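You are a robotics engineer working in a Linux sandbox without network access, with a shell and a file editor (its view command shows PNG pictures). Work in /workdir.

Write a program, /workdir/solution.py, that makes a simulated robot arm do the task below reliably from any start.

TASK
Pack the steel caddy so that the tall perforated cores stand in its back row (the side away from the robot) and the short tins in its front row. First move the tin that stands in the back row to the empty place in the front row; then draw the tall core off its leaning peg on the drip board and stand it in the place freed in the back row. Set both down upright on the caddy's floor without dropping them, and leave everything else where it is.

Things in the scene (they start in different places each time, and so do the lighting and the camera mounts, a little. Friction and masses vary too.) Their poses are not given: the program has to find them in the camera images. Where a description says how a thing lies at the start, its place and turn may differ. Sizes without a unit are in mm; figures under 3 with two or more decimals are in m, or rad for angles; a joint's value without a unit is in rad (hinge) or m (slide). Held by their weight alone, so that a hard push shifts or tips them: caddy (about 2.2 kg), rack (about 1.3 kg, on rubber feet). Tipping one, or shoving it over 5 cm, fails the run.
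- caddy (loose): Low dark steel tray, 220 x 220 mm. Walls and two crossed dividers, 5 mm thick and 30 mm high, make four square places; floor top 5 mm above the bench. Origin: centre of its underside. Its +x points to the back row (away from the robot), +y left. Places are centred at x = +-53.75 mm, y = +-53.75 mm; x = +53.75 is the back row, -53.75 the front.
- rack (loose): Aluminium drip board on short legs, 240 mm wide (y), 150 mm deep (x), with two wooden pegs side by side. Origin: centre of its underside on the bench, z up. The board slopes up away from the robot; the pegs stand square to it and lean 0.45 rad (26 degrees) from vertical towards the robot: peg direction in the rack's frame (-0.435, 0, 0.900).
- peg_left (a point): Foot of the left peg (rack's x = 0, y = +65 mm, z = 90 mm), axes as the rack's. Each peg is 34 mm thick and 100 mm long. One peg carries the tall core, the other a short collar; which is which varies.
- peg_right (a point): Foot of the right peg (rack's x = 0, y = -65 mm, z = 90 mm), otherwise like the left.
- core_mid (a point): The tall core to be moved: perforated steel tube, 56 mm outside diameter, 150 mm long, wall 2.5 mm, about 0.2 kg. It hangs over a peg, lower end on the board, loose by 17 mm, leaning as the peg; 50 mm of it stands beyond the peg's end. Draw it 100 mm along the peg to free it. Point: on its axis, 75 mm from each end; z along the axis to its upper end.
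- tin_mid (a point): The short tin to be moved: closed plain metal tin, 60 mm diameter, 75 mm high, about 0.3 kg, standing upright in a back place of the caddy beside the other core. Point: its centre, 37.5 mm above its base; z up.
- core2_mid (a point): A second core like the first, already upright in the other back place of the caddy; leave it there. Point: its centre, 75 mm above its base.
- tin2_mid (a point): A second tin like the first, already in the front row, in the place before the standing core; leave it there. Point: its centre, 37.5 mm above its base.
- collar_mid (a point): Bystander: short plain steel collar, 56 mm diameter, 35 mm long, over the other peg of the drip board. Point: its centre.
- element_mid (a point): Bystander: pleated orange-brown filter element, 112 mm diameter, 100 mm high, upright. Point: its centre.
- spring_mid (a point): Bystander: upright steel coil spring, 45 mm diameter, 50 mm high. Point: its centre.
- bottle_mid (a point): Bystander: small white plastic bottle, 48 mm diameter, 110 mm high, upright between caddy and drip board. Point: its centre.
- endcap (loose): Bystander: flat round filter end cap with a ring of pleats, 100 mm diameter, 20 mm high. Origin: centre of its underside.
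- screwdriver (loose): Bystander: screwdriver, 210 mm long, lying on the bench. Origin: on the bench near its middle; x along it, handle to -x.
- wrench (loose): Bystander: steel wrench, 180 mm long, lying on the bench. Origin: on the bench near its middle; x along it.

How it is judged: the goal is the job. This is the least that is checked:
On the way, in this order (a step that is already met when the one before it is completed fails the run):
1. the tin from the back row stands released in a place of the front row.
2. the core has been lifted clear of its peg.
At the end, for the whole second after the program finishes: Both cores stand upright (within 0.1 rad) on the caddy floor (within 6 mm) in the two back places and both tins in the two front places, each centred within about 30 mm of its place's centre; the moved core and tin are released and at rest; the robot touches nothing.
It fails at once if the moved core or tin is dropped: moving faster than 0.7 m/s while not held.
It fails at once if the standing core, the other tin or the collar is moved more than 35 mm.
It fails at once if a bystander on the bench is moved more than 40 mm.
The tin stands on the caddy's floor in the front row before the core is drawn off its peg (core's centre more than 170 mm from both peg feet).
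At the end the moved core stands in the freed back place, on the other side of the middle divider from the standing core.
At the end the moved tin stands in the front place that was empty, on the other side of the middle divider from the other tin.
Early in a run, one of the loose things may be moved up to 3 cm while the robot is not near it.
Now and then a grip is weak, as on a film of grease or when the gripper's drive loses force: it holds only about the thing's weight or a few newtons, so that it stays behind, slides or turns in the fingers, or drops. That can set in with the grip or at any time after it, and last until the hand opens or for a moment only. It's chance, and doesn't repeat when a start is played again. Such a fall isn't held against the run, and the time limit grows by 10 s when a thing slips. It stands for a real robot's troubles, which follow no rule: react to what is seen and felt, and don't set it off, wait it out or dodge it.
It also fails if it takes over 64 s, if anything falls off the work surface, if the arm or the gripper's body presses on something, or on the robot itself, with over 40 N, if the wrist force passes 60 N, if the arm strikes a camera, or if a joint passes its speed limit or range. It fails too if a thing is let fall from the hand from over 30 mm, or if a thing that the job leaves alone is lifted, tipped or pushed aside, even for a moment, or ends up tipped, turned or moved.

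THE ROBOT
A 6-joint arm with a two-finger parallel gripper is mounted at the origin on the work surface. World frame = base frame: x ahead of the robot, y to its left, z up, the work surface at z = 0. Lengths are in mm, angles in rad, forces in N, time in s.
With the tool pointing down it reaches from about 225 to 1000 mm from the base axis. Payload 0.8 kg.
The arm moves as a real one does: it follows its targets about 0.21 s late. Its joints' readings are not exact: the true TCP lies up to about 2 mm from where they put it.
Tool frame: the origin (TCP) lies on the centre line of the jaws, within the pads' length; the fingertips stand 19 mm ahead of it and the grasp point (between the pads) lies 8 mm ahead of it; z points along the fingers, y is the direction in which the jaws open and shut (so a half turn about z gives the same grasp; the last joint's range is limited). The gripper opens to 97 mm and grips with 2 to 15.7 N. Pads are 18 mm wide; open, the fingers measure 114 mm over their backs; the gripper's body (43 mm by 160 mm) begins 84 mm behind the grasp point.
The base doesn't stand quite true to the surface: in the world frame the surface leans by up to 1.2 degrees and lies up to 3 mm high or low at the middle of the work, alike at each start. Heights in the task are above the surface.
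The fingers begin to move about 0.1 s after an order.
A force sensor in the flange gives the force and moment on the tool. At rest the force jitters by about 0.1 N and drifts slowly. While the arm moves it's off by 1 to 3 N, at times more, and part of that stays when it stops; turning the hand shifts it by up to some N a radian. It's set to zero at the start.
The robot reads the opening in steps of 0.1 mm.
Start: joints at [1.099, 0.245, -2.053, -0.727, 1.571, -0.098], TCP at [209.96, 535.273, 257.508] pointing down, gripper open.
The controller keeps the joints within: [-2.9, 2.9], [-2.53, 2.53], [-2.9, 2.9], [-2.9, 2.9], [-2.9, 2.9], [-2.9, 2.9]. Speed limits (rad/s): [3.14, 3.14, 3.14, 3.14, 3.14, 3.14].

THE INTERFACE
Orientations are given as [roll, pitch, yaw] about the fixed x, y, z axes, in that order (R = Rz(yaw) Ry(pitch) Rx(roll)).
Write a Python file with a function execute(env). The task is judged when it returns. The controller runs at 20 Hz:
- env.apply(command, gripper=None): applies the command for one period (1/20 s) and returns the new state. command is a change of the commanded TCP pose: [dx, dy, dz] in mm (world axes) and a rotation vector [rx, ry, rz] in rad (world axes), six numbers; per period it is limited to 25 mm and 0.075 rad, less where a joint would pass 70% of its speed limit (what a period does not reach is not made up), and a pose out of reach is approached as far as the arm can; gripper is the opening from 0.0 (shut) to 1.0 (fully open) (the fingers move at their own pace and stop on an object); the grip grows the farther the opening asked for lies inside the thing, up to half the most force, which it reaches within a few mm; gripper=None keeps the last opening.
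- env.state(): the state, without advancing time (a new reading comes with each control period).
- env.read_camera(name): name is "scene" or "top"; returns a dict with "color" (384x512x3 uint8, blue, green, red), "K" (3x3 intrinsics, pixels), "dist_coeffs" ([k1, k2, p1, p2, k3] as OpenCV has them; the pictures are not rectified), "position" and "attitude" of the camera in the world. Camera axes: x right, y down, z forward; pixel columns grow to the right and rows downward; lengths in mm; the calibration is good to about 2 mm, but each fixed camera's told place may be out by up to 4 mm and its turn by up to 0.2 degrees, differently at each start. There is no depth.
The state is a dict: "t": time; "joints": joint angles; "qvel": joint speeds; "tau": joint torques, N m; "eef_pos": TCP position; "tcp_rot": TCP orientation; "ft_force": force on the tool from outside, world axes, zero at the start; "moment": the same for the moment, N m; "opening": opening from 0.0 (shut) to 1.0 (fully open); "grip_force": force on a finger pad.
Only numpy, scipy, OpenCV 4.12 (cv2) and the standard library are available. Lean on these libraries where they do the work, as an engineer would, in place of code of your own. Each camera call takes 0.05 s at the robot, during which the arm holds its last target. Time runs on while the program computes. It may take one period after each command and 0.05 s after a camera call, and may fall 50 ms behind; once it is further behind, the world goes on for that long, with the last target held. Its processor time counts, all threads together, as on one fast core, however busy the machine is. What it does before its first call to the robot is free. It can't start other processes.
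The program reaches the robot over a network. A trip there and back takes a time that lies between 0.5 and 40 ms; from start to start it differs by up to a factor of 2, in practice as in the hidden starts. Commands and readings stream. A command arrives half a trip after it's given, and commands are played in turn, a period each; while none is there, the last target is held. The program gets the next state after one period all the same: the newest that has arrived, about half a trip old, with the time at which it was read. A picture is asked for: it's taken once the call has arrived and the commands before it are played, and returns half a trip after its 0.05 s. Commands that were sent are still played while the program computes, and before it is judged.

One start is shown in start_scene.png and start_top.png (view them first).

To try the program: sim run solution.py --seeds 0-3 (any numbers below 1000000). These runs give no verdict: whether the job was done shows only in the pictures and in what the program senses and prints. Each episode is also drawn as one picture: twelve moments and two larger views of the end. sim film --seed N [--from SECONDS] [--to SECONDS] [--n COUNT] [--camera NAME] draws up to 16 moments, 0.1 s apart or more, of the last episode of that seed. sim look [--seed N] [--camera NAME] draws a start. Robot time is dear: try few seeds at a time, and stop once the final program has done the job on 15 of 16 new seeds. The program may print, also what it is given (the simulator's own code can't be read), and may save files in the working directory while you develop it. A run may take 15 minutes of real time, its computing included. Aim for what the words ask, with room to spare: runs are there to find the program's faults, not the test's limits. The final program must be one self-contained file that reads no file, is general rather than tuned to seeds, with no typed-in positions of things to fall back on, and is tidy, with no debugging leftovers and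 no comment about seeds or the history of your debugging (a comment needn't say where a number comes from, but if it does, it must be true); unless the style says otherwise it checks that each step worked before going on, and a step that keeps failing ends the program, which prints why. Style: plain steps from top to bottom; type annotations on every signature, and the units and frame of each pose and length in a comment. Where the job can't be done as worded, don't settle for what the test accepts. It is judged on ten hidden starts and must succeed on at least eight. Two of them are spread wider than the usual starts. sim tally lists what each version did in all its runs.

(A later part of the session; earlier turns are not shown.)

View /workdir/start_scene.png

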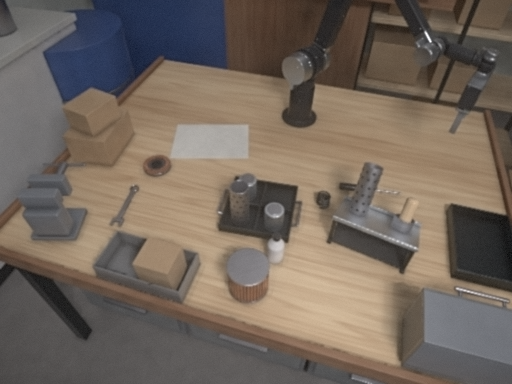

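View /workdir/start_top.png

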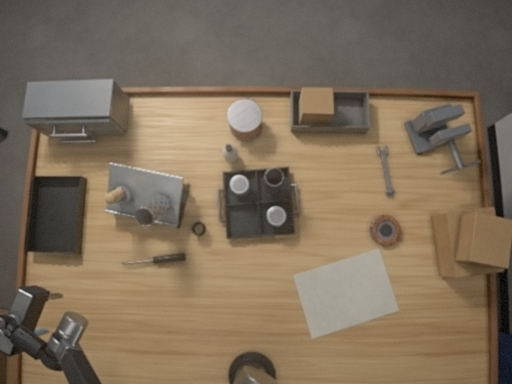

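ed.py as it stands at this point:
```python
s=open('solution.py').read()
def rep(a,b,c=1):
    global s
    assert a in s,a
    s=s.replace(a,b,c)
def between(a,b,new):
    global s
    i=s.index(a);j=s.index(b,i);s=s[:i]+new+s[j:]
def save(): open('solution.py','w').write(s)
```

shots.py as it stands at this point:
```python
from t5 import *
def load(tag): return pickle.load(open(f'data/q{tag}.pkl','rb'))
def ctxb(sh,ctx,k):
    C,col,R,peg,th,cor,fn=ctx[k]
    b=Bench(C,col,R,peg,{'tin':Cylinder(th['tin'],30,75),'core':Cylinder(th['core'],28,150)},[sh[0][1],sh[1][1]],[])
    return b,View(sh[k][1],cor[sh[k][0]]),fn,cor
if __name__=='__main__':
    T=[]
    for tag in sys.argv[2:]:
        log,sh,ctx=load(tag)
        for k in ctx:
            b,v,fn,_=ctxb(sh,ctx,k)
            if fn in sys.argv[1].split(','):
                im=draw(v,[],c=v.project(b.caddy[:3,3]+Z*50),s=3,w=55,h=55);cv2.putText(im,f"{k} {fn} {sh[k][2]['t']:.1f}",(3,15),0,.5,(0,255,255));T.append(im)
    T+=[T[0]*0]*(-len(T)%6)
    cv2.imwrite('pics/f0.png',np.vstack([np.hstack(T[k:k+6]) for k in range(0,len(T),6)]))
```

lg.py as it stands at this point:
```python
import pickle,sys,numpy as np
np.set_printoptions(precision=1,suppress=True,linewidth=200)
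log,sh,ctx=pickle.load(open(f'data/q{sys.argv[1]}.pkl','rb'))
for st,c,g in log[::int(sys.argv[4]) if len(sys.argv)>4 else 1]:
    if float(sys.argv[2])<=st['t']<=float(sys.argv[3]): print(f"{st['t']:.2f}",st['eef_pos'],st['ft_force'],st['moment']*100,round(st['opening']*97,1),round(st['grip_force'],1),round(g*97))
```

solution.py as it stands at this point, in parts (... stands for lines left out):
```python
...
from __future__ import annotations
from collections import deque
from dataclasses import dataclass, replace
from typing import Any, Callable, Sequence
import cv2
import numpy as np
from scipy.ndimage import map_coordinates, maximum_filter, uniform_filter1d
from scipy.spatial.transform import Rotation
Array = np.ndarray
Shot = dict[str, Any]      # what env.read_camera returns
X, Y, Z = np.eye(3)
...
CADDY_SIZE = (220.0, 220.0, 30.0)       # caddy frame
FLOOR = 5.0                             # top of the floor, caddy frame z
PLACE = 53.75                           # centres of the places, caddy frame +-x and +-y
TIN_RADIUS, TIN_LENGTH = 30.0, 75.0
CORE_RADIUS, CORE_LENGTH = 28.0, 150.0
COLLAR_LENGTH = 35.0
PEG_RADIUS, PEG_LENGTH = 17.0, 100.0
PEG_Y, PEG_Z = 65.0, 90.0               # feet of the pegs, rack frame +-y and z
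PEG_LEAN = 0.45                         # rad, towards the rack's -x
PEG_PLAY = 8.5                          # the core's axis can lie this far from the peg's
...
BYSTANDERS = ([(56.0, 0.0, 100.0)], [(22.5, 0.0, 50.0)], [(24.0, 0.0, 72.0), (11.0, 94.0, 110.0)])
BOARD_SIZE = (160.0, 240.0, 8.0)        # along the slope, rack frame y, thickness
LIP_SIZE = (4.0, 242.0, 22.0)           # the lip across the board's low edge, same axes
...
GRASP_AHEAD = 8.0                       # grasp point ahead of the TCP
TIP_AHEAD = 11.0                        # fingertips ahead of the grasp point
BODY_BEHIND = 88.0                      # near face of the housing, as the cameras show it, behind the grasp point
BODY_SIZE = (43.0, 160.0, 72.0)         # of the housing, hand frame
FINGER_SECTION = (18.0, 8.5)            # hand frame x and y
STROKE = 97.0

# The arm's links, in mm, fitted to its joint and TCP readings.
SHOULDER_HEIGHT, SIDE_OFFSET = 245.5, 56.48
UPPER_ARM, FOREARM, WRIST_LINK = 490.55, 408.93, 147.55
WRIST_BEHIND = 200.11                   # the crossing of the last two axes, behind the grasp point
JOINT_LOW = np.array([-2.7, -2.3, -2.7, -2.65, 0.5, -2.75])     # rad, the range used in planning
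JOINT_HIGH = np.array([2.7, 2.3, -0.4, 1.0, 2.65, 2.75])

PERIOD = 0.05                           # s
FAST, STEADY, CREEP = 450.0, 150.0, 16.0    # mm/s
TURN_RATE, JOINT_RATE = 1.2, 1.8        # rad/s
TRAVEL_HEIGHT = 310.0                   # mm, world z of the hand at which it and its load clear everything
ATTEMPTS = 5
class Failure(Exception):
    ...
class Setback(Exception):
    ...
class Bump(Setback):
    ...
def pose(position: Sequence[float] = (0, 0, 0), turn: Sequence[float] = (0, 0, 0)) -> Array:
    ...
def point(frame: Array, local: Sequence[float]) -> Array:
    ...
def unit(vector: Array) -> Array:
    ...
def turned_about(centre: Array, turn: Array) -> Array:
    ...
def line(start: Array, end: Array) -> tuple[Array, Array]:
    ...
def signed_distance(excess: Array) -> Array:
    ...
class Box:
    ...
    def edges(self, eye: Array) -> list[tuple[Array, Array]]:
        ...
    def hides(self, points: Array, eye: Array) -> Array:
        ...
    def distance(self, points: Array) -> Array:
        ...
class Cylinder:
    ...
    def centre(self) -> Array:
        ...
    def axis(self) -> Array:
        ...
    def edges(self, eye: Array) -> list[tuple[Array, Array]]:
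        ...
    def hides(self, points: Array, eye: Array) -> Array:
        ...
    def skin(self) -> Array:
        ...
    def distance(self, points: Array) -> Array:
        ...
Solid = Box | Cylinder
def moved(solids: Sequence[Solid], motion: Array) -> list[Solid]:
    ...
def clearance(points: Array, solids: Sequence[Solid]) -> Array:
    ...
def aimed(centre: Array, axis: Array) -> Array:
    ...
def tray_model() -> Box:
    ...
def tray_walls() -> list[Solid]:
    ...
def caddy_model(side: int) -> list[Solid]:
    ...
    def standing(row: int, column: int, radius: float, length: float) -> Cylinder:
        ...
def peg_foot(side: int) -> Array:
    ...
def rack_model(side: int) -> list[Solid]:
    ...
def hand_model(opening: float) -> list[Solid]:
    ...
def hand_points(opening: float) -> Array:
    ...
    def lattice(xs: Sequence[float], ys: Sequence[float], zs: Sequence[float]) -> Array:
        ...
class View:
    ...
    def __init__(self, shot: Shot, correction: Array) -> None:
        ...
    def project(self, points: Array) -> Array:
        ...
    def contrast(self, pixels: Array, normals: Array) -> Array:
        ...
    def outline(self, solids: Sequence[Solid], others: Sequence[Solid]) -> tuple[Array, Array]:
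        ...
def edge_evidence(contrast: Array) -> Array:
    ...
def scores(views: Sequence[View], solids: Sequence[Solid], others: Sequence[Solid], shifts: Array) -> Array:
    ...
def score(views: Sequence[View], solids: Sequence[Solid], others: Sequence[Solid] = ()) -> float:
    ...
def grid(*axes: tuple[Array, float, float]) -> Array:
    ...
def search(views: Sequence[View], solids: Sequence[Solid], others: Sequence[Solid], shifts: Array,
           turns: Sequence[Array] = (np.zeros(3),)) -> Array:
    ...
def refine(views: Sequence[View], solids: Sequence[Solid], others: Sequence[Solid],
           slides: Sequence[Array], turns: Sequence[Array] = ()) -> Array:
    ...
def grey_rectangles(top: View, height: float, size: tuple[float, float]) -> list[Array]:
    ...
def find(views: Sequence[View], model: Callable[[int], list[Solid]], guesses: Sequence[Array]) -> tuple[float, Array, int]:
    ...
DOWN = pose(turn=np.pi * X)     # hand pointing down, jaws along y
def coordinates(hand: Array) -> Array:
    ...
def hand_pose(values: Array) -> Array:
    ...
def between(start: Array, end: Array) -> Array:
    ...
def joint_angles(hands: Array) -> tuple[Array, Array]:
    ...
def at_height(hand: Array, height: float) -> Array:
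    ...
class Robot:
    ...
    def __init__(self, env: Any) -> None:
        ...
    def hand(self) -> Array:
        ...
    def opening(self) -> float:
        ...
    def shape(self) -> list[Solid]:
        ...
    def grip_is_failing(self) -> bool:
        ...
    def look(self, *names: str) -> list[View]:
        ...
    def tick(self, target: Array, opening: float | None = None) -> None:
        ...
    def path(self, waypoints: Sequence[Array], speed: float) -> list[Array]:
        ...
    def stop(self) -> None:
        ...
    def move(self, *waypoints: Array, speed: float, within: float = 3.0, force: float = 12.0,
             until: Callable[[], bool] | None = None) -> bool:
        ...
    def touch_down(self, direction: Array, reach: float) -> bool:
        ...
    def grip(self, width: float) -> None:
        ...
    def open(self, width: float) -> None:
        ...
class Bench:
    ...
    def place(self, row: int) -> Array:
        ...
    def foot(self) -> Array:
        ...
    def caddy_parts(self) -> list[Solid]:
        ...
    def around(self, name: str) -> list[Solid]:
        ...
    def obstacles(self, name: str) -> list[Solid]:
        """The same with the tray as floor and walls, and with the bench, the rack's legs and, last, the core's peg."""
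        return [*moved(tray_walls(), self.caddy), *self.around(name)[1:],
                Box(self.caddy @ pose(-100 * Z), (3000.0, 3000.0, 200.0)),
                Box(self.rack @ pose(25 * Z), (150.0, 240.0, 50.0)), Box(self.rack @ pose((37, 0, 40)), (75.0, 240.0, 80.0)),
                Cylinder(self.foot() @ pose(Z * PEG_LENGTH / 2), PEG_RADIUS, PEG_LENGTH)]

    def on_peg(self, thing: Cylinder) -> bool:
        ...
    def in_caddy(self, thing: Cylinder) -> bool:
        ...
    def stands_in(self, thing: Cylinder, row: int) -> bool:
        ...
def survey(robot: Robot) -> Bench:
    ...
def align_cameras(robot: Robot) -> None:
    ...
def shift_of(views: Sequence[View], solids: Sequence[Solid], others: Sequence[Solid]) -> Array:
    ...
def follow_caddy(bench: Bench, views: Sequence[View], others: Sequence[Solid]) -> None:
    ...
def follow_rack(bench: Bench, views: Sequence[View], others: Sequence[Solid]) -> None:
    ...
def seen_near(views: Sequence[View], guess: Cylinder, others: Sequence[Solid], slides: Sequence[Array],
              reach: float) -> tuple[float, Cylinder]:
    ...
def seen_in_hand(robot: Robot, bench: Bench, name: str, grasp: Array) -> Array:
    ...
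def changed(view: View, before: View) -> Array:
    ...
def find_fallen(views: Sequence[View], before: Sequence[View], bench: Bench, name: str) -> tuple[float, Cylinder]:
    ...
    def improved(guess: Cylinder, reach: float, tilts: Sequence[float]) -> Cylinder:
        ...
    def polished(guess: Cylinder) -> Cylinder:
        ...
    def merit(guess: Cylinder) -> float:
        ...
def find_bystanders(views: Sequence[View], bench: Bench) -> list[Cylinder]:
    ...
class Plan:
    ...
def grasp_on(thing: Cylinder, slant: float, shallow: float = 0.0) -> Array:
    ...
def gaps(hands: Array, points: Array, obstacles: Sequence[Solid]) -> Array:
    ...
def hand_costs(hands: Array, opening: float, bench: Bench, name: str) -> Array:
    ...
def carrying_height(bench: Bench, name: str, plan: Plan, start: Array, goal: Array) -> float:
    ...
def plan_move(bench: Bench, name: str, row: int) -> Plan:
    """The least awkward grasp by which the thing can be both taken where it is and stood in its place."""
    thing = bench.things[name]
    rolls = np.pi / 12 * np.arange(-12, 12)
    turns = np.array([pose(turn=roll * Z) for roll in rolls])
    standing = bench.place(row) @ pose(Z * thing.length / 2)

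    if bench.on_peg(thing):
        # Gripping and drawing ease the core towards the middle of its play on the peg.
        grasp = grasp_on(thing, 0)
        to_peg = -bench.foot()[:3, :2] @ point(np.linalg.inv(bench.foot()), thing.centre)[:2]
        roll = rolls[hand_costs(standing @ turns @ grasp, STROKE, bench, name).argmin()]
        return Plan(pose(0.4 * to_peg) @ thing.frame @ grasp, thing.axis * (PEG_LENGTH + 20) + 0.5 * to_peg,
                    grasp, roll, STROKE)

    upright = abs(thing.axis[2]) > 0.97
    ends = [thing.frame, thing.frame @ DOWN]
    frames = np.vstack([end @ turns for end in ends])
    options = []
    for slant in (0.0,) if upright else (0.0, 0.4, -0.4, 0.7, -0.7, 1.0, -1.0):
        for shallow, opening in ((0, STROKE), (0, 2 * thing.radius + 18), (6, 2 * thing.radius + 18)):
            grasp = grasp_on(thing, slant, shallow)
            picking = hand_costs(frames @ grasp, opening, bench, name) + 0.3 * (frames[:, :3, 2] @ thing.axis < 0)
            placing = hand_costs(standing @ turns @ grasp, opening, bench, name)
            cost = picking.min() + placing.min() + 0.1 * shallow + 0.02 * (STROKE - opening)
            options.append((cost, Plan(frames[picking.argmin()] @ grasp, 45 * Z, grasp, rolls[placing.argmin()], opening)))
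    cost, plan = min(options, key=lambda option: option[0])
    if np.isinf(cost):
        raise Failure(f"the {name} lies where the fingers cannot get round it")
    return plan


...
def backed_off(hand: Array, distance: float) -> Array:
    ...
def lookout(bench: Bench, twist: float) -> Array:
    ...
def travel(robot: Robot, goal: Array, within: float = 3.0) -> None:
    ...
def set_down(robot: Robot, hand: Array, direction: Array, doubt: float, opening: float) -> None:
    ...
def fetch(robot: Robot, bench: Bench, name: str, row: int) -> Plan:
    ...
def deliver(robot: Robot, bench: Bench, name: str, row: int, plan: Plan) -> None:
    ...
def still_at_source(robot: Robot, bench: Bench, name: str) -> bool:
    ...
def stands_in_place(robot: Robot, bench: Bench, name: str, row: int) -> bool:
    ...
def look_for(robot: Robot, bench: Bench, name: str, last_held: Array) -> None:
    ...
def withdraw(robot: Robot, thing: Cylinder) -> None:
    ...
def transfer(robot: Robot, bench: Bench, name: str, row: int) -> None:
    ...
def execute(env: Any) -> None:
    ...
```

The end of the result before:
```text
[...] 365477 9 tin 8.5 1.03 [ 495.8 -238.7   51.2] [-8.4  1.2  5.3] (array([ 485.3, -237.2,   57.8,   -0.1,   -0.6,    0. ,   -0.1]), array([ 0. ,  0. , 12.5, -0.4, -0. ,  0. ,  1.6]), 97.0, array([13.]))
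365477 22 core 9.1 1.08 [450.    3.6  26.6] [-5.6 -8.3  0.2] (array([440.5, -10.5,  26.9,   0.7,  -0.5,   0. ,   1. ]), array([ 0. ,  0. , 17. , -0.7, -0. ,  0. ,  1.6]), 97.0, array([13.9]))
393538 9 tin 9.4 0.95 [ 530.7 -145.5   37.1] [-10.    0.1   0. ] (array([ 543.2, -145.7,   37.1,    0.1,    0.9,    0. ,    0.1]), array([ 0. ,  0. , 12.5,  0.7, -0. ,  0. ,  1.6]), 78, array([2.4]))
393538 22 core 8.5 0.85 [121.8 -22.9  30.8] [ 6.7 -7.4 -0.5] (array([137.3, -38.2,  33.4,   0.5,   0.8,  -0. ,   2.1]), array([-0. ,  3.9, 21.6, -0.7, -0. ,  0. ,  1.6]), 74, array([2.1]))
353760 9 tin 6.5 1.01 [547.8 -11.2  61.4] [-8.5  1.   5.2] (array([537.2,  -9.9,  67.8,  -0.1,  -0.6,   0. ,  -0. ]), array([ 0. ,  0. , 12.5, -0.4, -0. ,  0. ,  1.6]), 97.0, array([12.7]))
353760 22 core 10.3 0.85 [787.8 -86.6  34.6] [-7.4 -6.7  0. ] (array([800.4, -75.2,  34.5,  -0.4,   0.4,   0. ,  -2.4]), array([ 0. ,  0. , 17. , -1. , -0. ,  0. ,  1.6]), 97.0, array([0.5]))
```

```bash
cd /workdir; python3 - <<'E'
from ed import *
rep("np.array([-2.7, -2.3, -2.7, -2.65, 0.5, -2.75])","np.array([-2.7, -2.3, -2.85, -2.65, 0.5, -2.75])")
rep('''and with the bench, the rack's legs and, last, the core's peg."""''','''and with the bench, the arm's foot, the rack's legs and, last, the core's peg."""''')
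rep("(3000.0, 3000.0, 200.0)),\n","(3000.0, 3000.0, 200.0)), Cylinder(pose(70 * Z), 55.0, 140.0),\n")
rep("    upright = abs(thing.axis[2]) > 0.97\n","")
rep("for slant in (0.0,) if upright else (0.0, 0.4, -0.4, 0.7, -0.7, 1.0, -1.0):","for slant in (0.0, 0.4, -0.4, 0.7, -0.7, 1.0, -1.0):\n        if options and min(cost for cost, _ in options) < slant ** 2:\n            break")
save()
E
cat solution.py devtail.txt | grep -v "^_trace('plan_move" > dev.py; sim run dev.py --seeds 100-107 | sed 's/array//g; s/np.float64//g; s/  peaks (.*limit)://' | tee run1.log
```

```text
seed 100: ran (27.52 s, 1.29 s of it while the program computed)
 {'wrist_N': 8.86, 'joint_speed': 0.55}
  printed:
       align_cameras {'top': ([3.8, 3.6, 0.6]), 'scene': ([ 1.5, -2.6, -0.8])}
       follow_caddy (([ 642.7, -149.5,    1.6]), -0.23)
       follow_rack (([541. , 261.2,   0.9]), 0.25)
       follow_caddy (([ 642. , -149.9,    1.6]), -0.23)
       seen_near (0.9, ([2. , 1.8, 0. ]))
       seen_in_hand (([0., 0., 0.]), 0.0)
       seen_in_hand (([0., 0., 0.]), 0.0)
       follow_caddy (([ 641.6, -150.4,    1.6]), -0.23)
       seen_near (0.87, ([ 3.5, -2.4,  0. ]))
    14.6 s: the tin stands in its place.
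       follow_rack (([541.4, 261. ,   2. ]), 0.25)
       seen_near (0.62, ([ 0.1, -0.3,  0. ]))
       seen_in_hand (([0., 0., 0.]), 0.0)
       seen_in_hand (([0., 0., 0.]), 0.0)
       follow_caddy (([ 641.7, -150.2,    1.6]), -0.23)
       seen_near (0.65, ([1.7, 1.3, 0. ]))
    26.1 s: the core stands in its place.
    tag 382630
seed 101: ran (27.42 s, 1.12 s of it while the program computed)
 {'wrist_N': 15.57, 'joint_speed': 0.52}
  printed:
       align_cameras {'top': ([ 2.1, -2.6,  0.3]), 'scene': ([-1.6, -2.9,  2.5])}
       follow_caddy (([501.3, -82.7,   3.4]), 0.06)
       follow_rack (([640.5, 265. ,   1.7]), 0.0)
       follow_caddy (([498.4, -86.2,   3.4]), 0.06)
       seen_near (0.94, ([3.6, 4.6, 0. ]))
       seen_in_hand (([0., 0., 0.]), 0.0)
       seen_in_hand (([0., 0., 0.]), 0.0)
       follow_caddy (([498.5, -85.1,   3.4]), 0.06)
       seen_near (0.88, ([ 3.1, -2.4,  0. ]))
    14.8 s: the tin stands in its place.
       follow_rack (([641.1, 264.9,   1.6]), 0.0)
       seen_near (0.63, ([ 0. , -0.2,  0. ]))
       seen_in_hand (([0., 0., 0.]), 0.0)
       seen_in_hand (([0., 0., 0.]), 0.0)
       follow_caddy (([498.3, -86.1,   3.4]), 0.06)
       seen_near (0.79, ([ 0.8, -0.8,  0. ]))
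    26.0 s: the core stands in its place.
    tag 371372
seed 102: ran (26.42 s, 1.07 s of it while the program computed)
 {'wrist_N': 10.23, 'joint_speed': 0.5}
  printed:
       align_cameras {'top': ([-2.1, -4.3, -0.4]), 'scene': ([ 2.3, -0. , -2.2])}
       follow_caddy (([ 580.8, -218.2,   -2.3]), -0.09)
       follow_rack (([663.1, 218.3,   3.2]), 0.2)
       follow_caddy (([ 580.2, -215.2,   -2.3]), -0.1)
       seen_near (0.93, ([ 0.6, -1.4,  0. ]))
       seen_in_hand (([0., 0., 0.]), 0.0)
       seen_in_hand (([0., 0., 0.]), 0.0)
       follow_caddy (([ 581. , -215. ,   -2.3]), -0.08)
       seen_near (0.9, ([ 3.3, -1.6,  0. ]))
    14.4 s: the tin stands in its place.
       follow_rack (([666.2, 219.8,  -0.2]), 0.22)
       seen_near (0.61, ([ 0.3, -1.2,  0. ]))
       seen_in_hand (([0., 0., 0.]), 0.0)
       seen_in_hand (([0., 0., 0.]), 0.0)
       follow_caddy (([ 579. , -216.7,   -2.3]), -0.09)
       seen_near (0.77, ([0.3, 0.2, 0. ]))
    25.0 s: the core stands in its place.
    tag 364958
seed 103: ran (43.0 s, 3.74 s of it while the program computed)
 {'wrist_N': 10.19, 'joint_speed': 0.55}
  printed:
       align_cameras {'top': ([ 2.1, -7.8,  0.3]), 'scene': ([-0.4,  3. , -0.5])}
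       follow_caddy (([ 562.5, -272. ,    2.6]), 0.17)
       follow_rack (([586.3, 182.5,   1.3]), -0.15)
       follow_caddy (([ 561.1, -273.4,    2.6]), 0.16)
       seen_near (0.91, ([4.4, 3.6, 0. ]))
       seen_in_hand (([0., 0., 0.]), 0.0)
       seen_in_hand (([0., 0., 0.]), 0.0)
       follow_caddy (([ 560.8, -272.7,    2.6]), 0.16)
       seen_near (0.76, ([ 5.9, -2. ,  0. ]))
    15.2 s: the tin stands in its place.
       follow_rack (([586.7, 182.6,   1.7]), -0.16)
       seen_near (0.55, ([-0.2, -1.1,  0. ]))
       seen_in_hand (([0., 0., 0.]), 0.0)
       seen_in_hand (([0., 0., 0.]), 0.0)
       follow_caddy (([ 561. , -273.1,    2.6]), 0.17)
       seen_near (0.55, ([2.3, 3.8, 0. ]))
       seen_near (0.55, ([2.3, 3.6, 0. ]))
       find_bystanders [(56.0, ([838.8,  59.7,  52.2])), (22.5, ([418.8,  79.7,  27.2])), (24.0, ([683.8,   4.7,  57.2]))]
       find_fallen (0.66, ([ 638.1, -305.8,   81.1]), ([-1.7, -1.6,  9.7]))
       seen_near (0.57, ([0.4, 0.1, 0. ]))
       seen_near (0.65, ([-0.3, -0.1, -0.1]))
    37.3 s, core: poor grip, 67 mm wide with 6.8 N.
       seen_near (0.16, ([1.3, 8.5, 0. ]))
       seen_near (0.62, ([10.8,  5.2,  0. ]))
    41.5 s: the core stands in its place.
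    tag 376697
seed 104: ran (28.36 s, 1.19 s of it while the program computed)
 {'wrist_N': 13.74, 'joint_speed': 0.58}
  printed:
       align_cameras {'top': ([ 5.5, -3.7,  0.8]), 'scene': ([-1.5, -2.3,  2. ])}
       follow_caddy (([ 530. , -161.9,    2.2]), -0.19)
       follow_rack (([579.6, 219.7,   1.2]), 0.04)
       follow_caddy (([ 528.6, -162.3,    2.2]), -0.2)
       seen_near (0.85, ([1.8, 0.8, 0. ]))
       seen_in_hand (([0., 0., 0.]), 0.0)
       seen_in_hand (([0., 0., 0.]), 0.0)
       follow_caddy (([ 528.1, -162.8,    2.2]), -0.2)
       seen_near (0.73, ([ 3.9, -1. ,  0. ]))
    14.8 s: the tin stands in its place.
       follow_rack (([579.5, 219.6,   1.4]), 0.03)
       seen_near (0.63, ([ 0. , -0.2,  0. ]))
       seen_in_hand (([0., 0., 0.]), 0.0)
       seen_in_hand (([0., 0., 0.]), 0.0)
       follow_caddy (([ 528. , -163.5,    2.2]), -0.19)
       seen_near (0.79, ([2.6, 2.3, 0. ]))
    26.9 s: the core stands in its place.
    tag 389567
seed 105: ran (27.11 s, 0.98 s of it while the program computed)
 {'wrist_N': 11.38, 'joint_speed': 0.56}
  printed:
       align_cameras {'top': ([-3.6, -7. , -0.7]), 'scene': ([ 2.2,  1. , -2.3])}
       follow_caddy (([ 583.1, -213.6,    4. ]), 0.01)
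       follow_rack (([584.4, 331.4,   8.3]), 0.1)
       follow_caddy (([ 582.5, -213.7,    4. ]), 0.02)
       seen_near (0.93, ([2.2, 0.1, 0. ]))
       seen_in_hand (([0., 0., 0.]), 0.0)
       seen_in_hand (([0., 0., 0.]), 0.0)
       follow_caddy (([ 583. , -213.3,    4. ]), 0.03)
       seen_near (0.88, ([ 3.7, -0.8,  0. ]))
    14.2 s: the tin stands in its place.
       follow_rack (([586.8, 332.9,   5. ]), 0.12)
       seen_near (0.59, ([ 0.1, -0.8,  0. ]))
       seen_in_hand (([0., 0., 0.]), 0.0)
       seen_in_hand (([0., 0., 0.]), 0.0)
       follow_caddy (([ 582.1, -215.1,    4. ]), 0.01)
       seen_near (0.66, ([1.2, 1.5, 0. ]))
    25.6 s: the core stands in its place.
    tag 360417
seed 106: ran (27.66 s, 0.97 s of it while the program computed)
 {'wrist_N': 10.71, 'joint_speed': 0.57}
  printed:
       align_cameras {'top': ([1.4, 0.6, 0.2]), 'scene': ([ 3.2,  0. , -2.8])}
       follow_caddy (([ 536.3, -194.7,   -1.9]), -0.02)
       follow_rack (([595.2, 252.7,   0.8]), -0.24)
       follow_caddy (([ 535.7, -196.1,   -1.9]), -0.02)
       seen_near (0.92, ([3.3, 2.6, 0. ]))
       seen_in_hand (([0., 0., 0.]), 0.0)
       seen_in_hand (([0., 0., 0.]), 0.0)
       follow_caddy (([ 535.3, -195.5,   -1.9]), -0.02)
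       seen_near (0.82, ([ 4.2, -3.1,  0. ]))
    14.8 s: the tin stands in its place.
       follow_rack (([595. , 252.9,   0.6]), -0.24)
       seen_near (0.59, ([-0.1, -0.4,  0. ]))
       seen_in_hand (([0., 0., 0.]), 0.0)
       seen_in_hand (([0., 0., 0.]), 0.0)
       follow_caddy (([ 535.4, -196.6,   -1.9]), -0.02)
       seen_near (0.71, ([ 2. , -0.2,  0. ]))
    26.2 s: the core stands in its place.
    tag 363526
seed 107: ran (27.18 s, 0.95 s of it while the program computed)
 {'wrist_N': 10.19, 'joint_speed': 0.54}
  printed:
       align_cameras {'top': ([1.5, 2.6, 0.2]), 'scene': ([-4.1, -0.5,  3.8])}
       follow_caddy (([ 556.3, -247.1,    2.3]), 0.14)
       follow_rack (([562. , 132.8,   3.4]), -0.1)
       follow_caddy (([ 553.4, -249.1,    2.3]), 0.12)
       seen_near (0.94, ([2.9, 2.9, 0. ]))
       seen_in_hand (([0., 0., 0.]), 0.0)
       seen_in_hand (([0., 0., 0.]), 0.0)
       follow_caddy (([ 553.8, -248.6,    2.3]), 0.14)
       seen_near (0.9, ([ 3.6, -1.4,  0. ]))
    14.5 s: the tin stands in its place.
       follow_rack (([562.3, 132.9,   3.5]), -0.1)
       seen_near (0.61, ([-0. , -0.1,  0. ]))
       seen_in_hand (([0., 0., 0.]), 0.0)
       seen_in_hand (([0., 0., 0.]), 0.0)
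       follow_caddy (([ 553.5, -248.7,    2.3]), 0.13)
       seen_near (0.68, ([0.4, 0.2, 0. ]))
    25.7 s: the core stands in its place.
    tag 359831
seed 100 drawn, picture: /workdir/pics/film_34_100.png
seed 101 drawn, picture: /workdir/pics/film_34_101.png
seed 102 drawn, picture: /workdir/pics/film_34_102.png
seed 103 drawn, picture: /workdir/pics/film_34_103.png
seed 104 drawn, picture: /workdir/pics/film_34_104.png
seed 105 drawn, picture: /workdir/pics/film_34_105.png
seed 106 drawn, picture: /workdir/pics/film_34_106.png
seed 107 drawn, picture: /workdir/pics/film_34_107.png
8 run
```

```bash
cd /workdir; cat > t11.py <<'E'
from shots import *
T=[]
for tag in sys.argv[1:]:
    log,sh,ctx=load(tag)
    for k in ctx:
        b,v,fn,cor=ctxb(sh,ctx,k)
        if fn=='stands_in_place' and sh[k][0]=='top' and b.stands_in(b.things['tin'],-1):
            vs=[v,ctxb(sh,ctx,k+1)[1]];o=[*moved(hand_model(97),hp(sh[k][2])),*b.around('core')]
            val,th=seen_near(vs,Cylinder(b.place(1)@pose(75*Z),28,150),o,(X,Y),22)
            print(tag,k,[round(score([x],[th],o),2) for x in vs]);T+=[draw(x,[th],o,c=x.project(th.centre),s=4,w=40,h=40) for x in vs]
T+=[T[0]*0]*(-len(T)%6)
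cv2.imwrite('pics/f0.png',np.vstack([np.hstack(T[k:k+6]) for k in range(0,len(T),6)]))
E
python3 t11.py 376697 382630 360417 359831 363526 371372 389567; python3 lg.py 376697 36 38.5 2
```

View /workdir/pics/f0.png

```text
376697 17 [0.76, 0.55]
376697 19 [0.77, 0.55]
376697 27 [0.71, 0.62]
382630 17 [0.72, 0.65]
360417 17 [0.8, 0.66]
359831 17 [0.68, 0.73]
363526 17 [0.86, 0.71]
371372 17 [0.8, 0.79]
389567 17 [0.86, 0.79]
36.07 [ 615.9 -328.3  197.5] [-0.2  2.2  0.1] [-5.3 10.4  3.5] 97.0 0.0 97
36.17 [ 618.3 -325.6  183.4] [-0.9  1.8 -0.2] [-6.   8.7  4.9] 97.0 0.0 97
36.27 [ 621.3 -322.2  169.1] [-0.2  1.4 -0.3] [-0.7  7.2  3.9] 97.0 0.0 97
36.37 [ 624.1 -319.4  154.7] [-1.   2.1 -0. ] [-2.5  8.8  7.5] 97.0 0.0 97
36.47 [ 626.7 -316.8  140.2] [-0.7  2.5  0.8] [-1.4  8.6  5.5] 97.0 0.0 97
36.57 [ 629.4 -314.1  125.9] [-1.1  1.2 -1.1] [-3.4 10.1  5.8] 97.0 0.0 97
36.67 [ 631.4 -311.5  114.4] [-0.8  1.6 -0.7] [-2.   9.8  7. ] 97.0 0.0 97
36.77 [ 632.5 -310.2  108.8] [-1.4  1.2 -0.5] [-3.8  9.9  6.3] 97.0 0.0 97
36.87 [ 633.3 -309.7  107.2] [-0.8  1.8 -0.1] [-2.2  7.4  7.2] 97.0 0.0 97
36.97 [ 633.6 -309.6  106.9] [0.2 1.8 0. ] [-1.8  6.8  4.7] 97.0 0.0 31
37.07 [ 633.7 -309.6  106.7] [0.  1.6 0.3] [-2.6  7.8  4.8] 91.0 0.0 31
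37.17 [ 633.5 -309.7  106.3] [-0.8  1.4  0.2] [-6.  16.1  5.7] 77.3 0.2 31
37.27 [ 633.6 -309.7  106.2] [-0.5  2.2  1.1] [-1.2 16.   5.6] 66.6 6.8 31
37.37 [ 633.6 -309.7  106.2] [-0.4  1.8  0.5] [-2.8 14.6  6.7] 66.6 6.8 74
37.47 [ 633.6 -309.7  106.2] [-0.   2.1  0.7] [0.4 4.2 7.4] 67.7 0.2 74
37.57 [ 633.6 -309.7  106.2] [-0.3  1.6  0.1] [-2.9  9.2  6.3] 73.2 0.0 74
37.67 [ 633.6 -309.7  106.2] [-0.1  1.9  0.2] [-1.7  6.5  4.9] 73.9 0.0 74
37.77 [ 632.8 -309.1  105.7] [-0.3  1.8 -0.6] [-5.5 12.9  6.1] 74.0 0.0 74
37.87 [ 631.2 -308.1  112.7] [ 0.4  2.2 -0.1] [-0.9  9.6  6.6] 74.0 0.0 74
37.97 [ 628.4 -309.6  129.8] [-0.6  0.9  0.2] [-6.8  7.4  1.9] 74.0 0.0 74
38.07 [ 624.  -311.7  148.1] [-0.   1.3 -0.7] [-3.3 11.4  5.2] 74.0 0.0 74
38.17 [ 621.2 -314.4  164.7] [-0.5  1.4 -0.8] [-1.3  4.2  7. ] 74.0 0.2 74
38.34 [ 619.4 -319.4  181.9] [-0.6  1.4 -0.4] [-4.5  8.3  8.2] 74.0 0.0 74
38.44 [ 618.6 -320.9  186.5] [-0.5  1.4 -0.4] [-7.  10.4  8.5] 74.0 0.0 74
```

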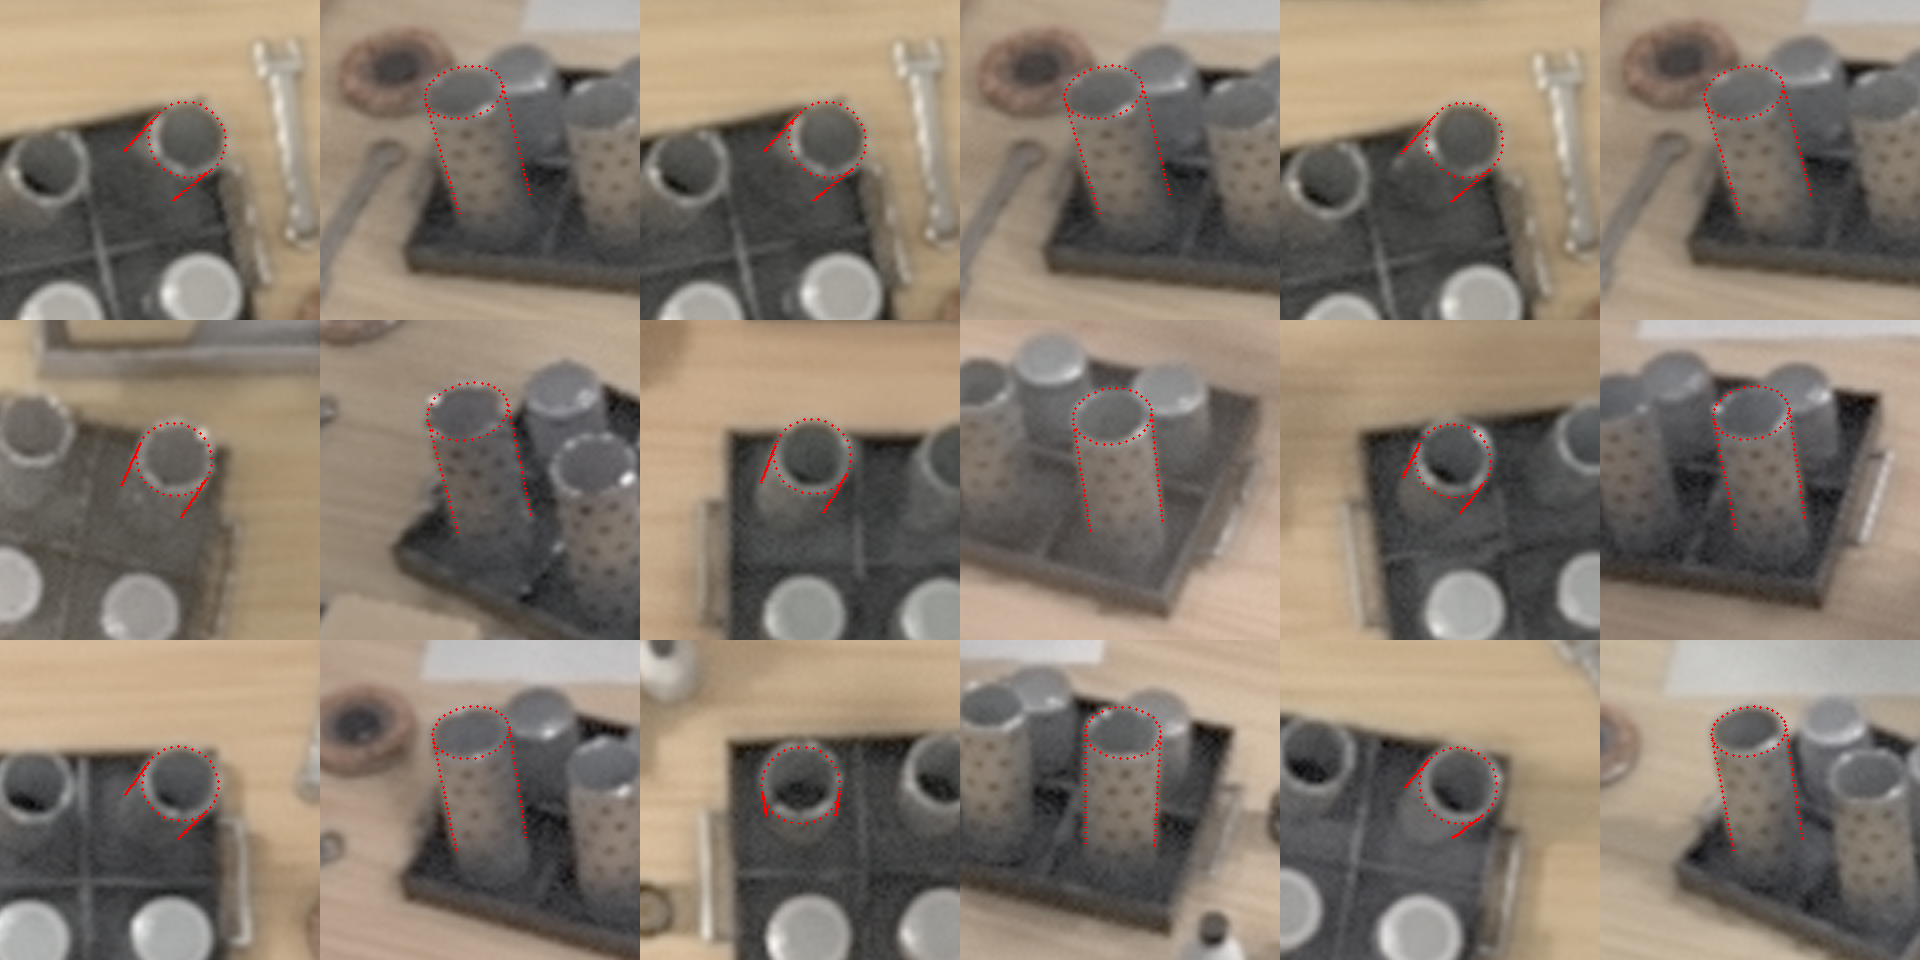

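```bash
cd /workdir; cat > t12.py <<'E'
from shots import *
from collections import defaultdict
R=defaultdict(list)
for f in sorted(glob.glob('data/q*.pkl')):
    tag=f[6:-4];log,sh,ctx=load(tag);last=None
    for k in ctx:
        b,v,fn,cor=ctxb(sh,ctx,k)
        if fn in('stands_in_place','look_for','execute') and sh[k][0]=='top' and k>3 and sh[k][2]['t']!=last:
            last=sh[k][2]['t'];vs=[v,ctxb(sh,ctx,k+1)[1]]
            tin_done=b.stands_in(b.things['tin'],-1)
            for name,row in(('tin',-1),('core',1)):
                if name=='core' and not tin_done:
                    if fn!='stands_in_place': continue
                    b.things['tin']=Cylinder(b.place(-1)@pose(37.5*Z),30,75);truth=False
                elif name=='tin': truth=tin_done or fn=='stands_in_place'
                else: truth=fn=='stands_in_place' or tag=='376697'
                o=[*moved(hand_model(97),hp(sh[k][2])),*b.around(name)];th=b.things[name]
                val,th=seen_near(vs,replace(th,frame=b.place(row)@pose(th.length/2*Z)),o,(X,Y),22)
                R[name,truth].append([round(score([x],[th],o),2) for x in vs])
for k,v in R.items(): print(k,sorted(v,key=sum))
E
python3 t12.py
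```

```text
('tin', False) [[0.12, 0.34], [0.07, 0.4], [0.36, 0.19], [0.31, 0.28], [0.09, 0.52], [0.18, 0.45], [0.35, 0.31], [0.38, 0.28], [0.37, 0.32], [0.3, 0.39], [0.48, 0.23], [0.37, 0.5], [0.46, 0.51], [0.57, 0.53], [0.65, 0.5], [0.75, 0.49]]
('tin', True) [[0.98, 0.53], [0.97, 0.57], [0.98, 0.56], [0.98, 0.56], [0.97, 0.68], [0.98, 0.71], [0.98, 0.73], [0.98, 0.73], [0.98, 0.74], [0.98, 0.76], [0.98, 0.76], [0.98, 0.76], [0.96, 0.79], [0.98, 0.78], [0.97, 0.82], [0.98, 0.82], [0.97, 0.83], [0.96, 0.87], [0.96, 0.88], [0.97, 0.87], [0.97, 0.89], [0.98, 0.88], [0.96, 0.9], [0.98, 0.88], [0.97, 0.9]]
('core', False) [[0.21, 0.25], [0.26, 0.21], [0.19, 0.32], [0.22, 0.3], [0.27, 0.26], [0.24, 0.35], [0.4, 0.22], [0.37, 0.26], [0.23, 0.42], [0.3, 0.36], [0.45, 0.22], [0.27, 0.42], [0.23, 0.67], [0.2, 0.73]]
('core', True) [[0.76, 0.55], [0.77, 0.55], [0.71, 0.62], [0.72, 0.65], [0.68, 0.73], [0.8, 0.66], [0.79, 0.74], [0.86, 0.71], [0.81, 0.77], [0.8, 0.79], [0.86, 0.79]]
```

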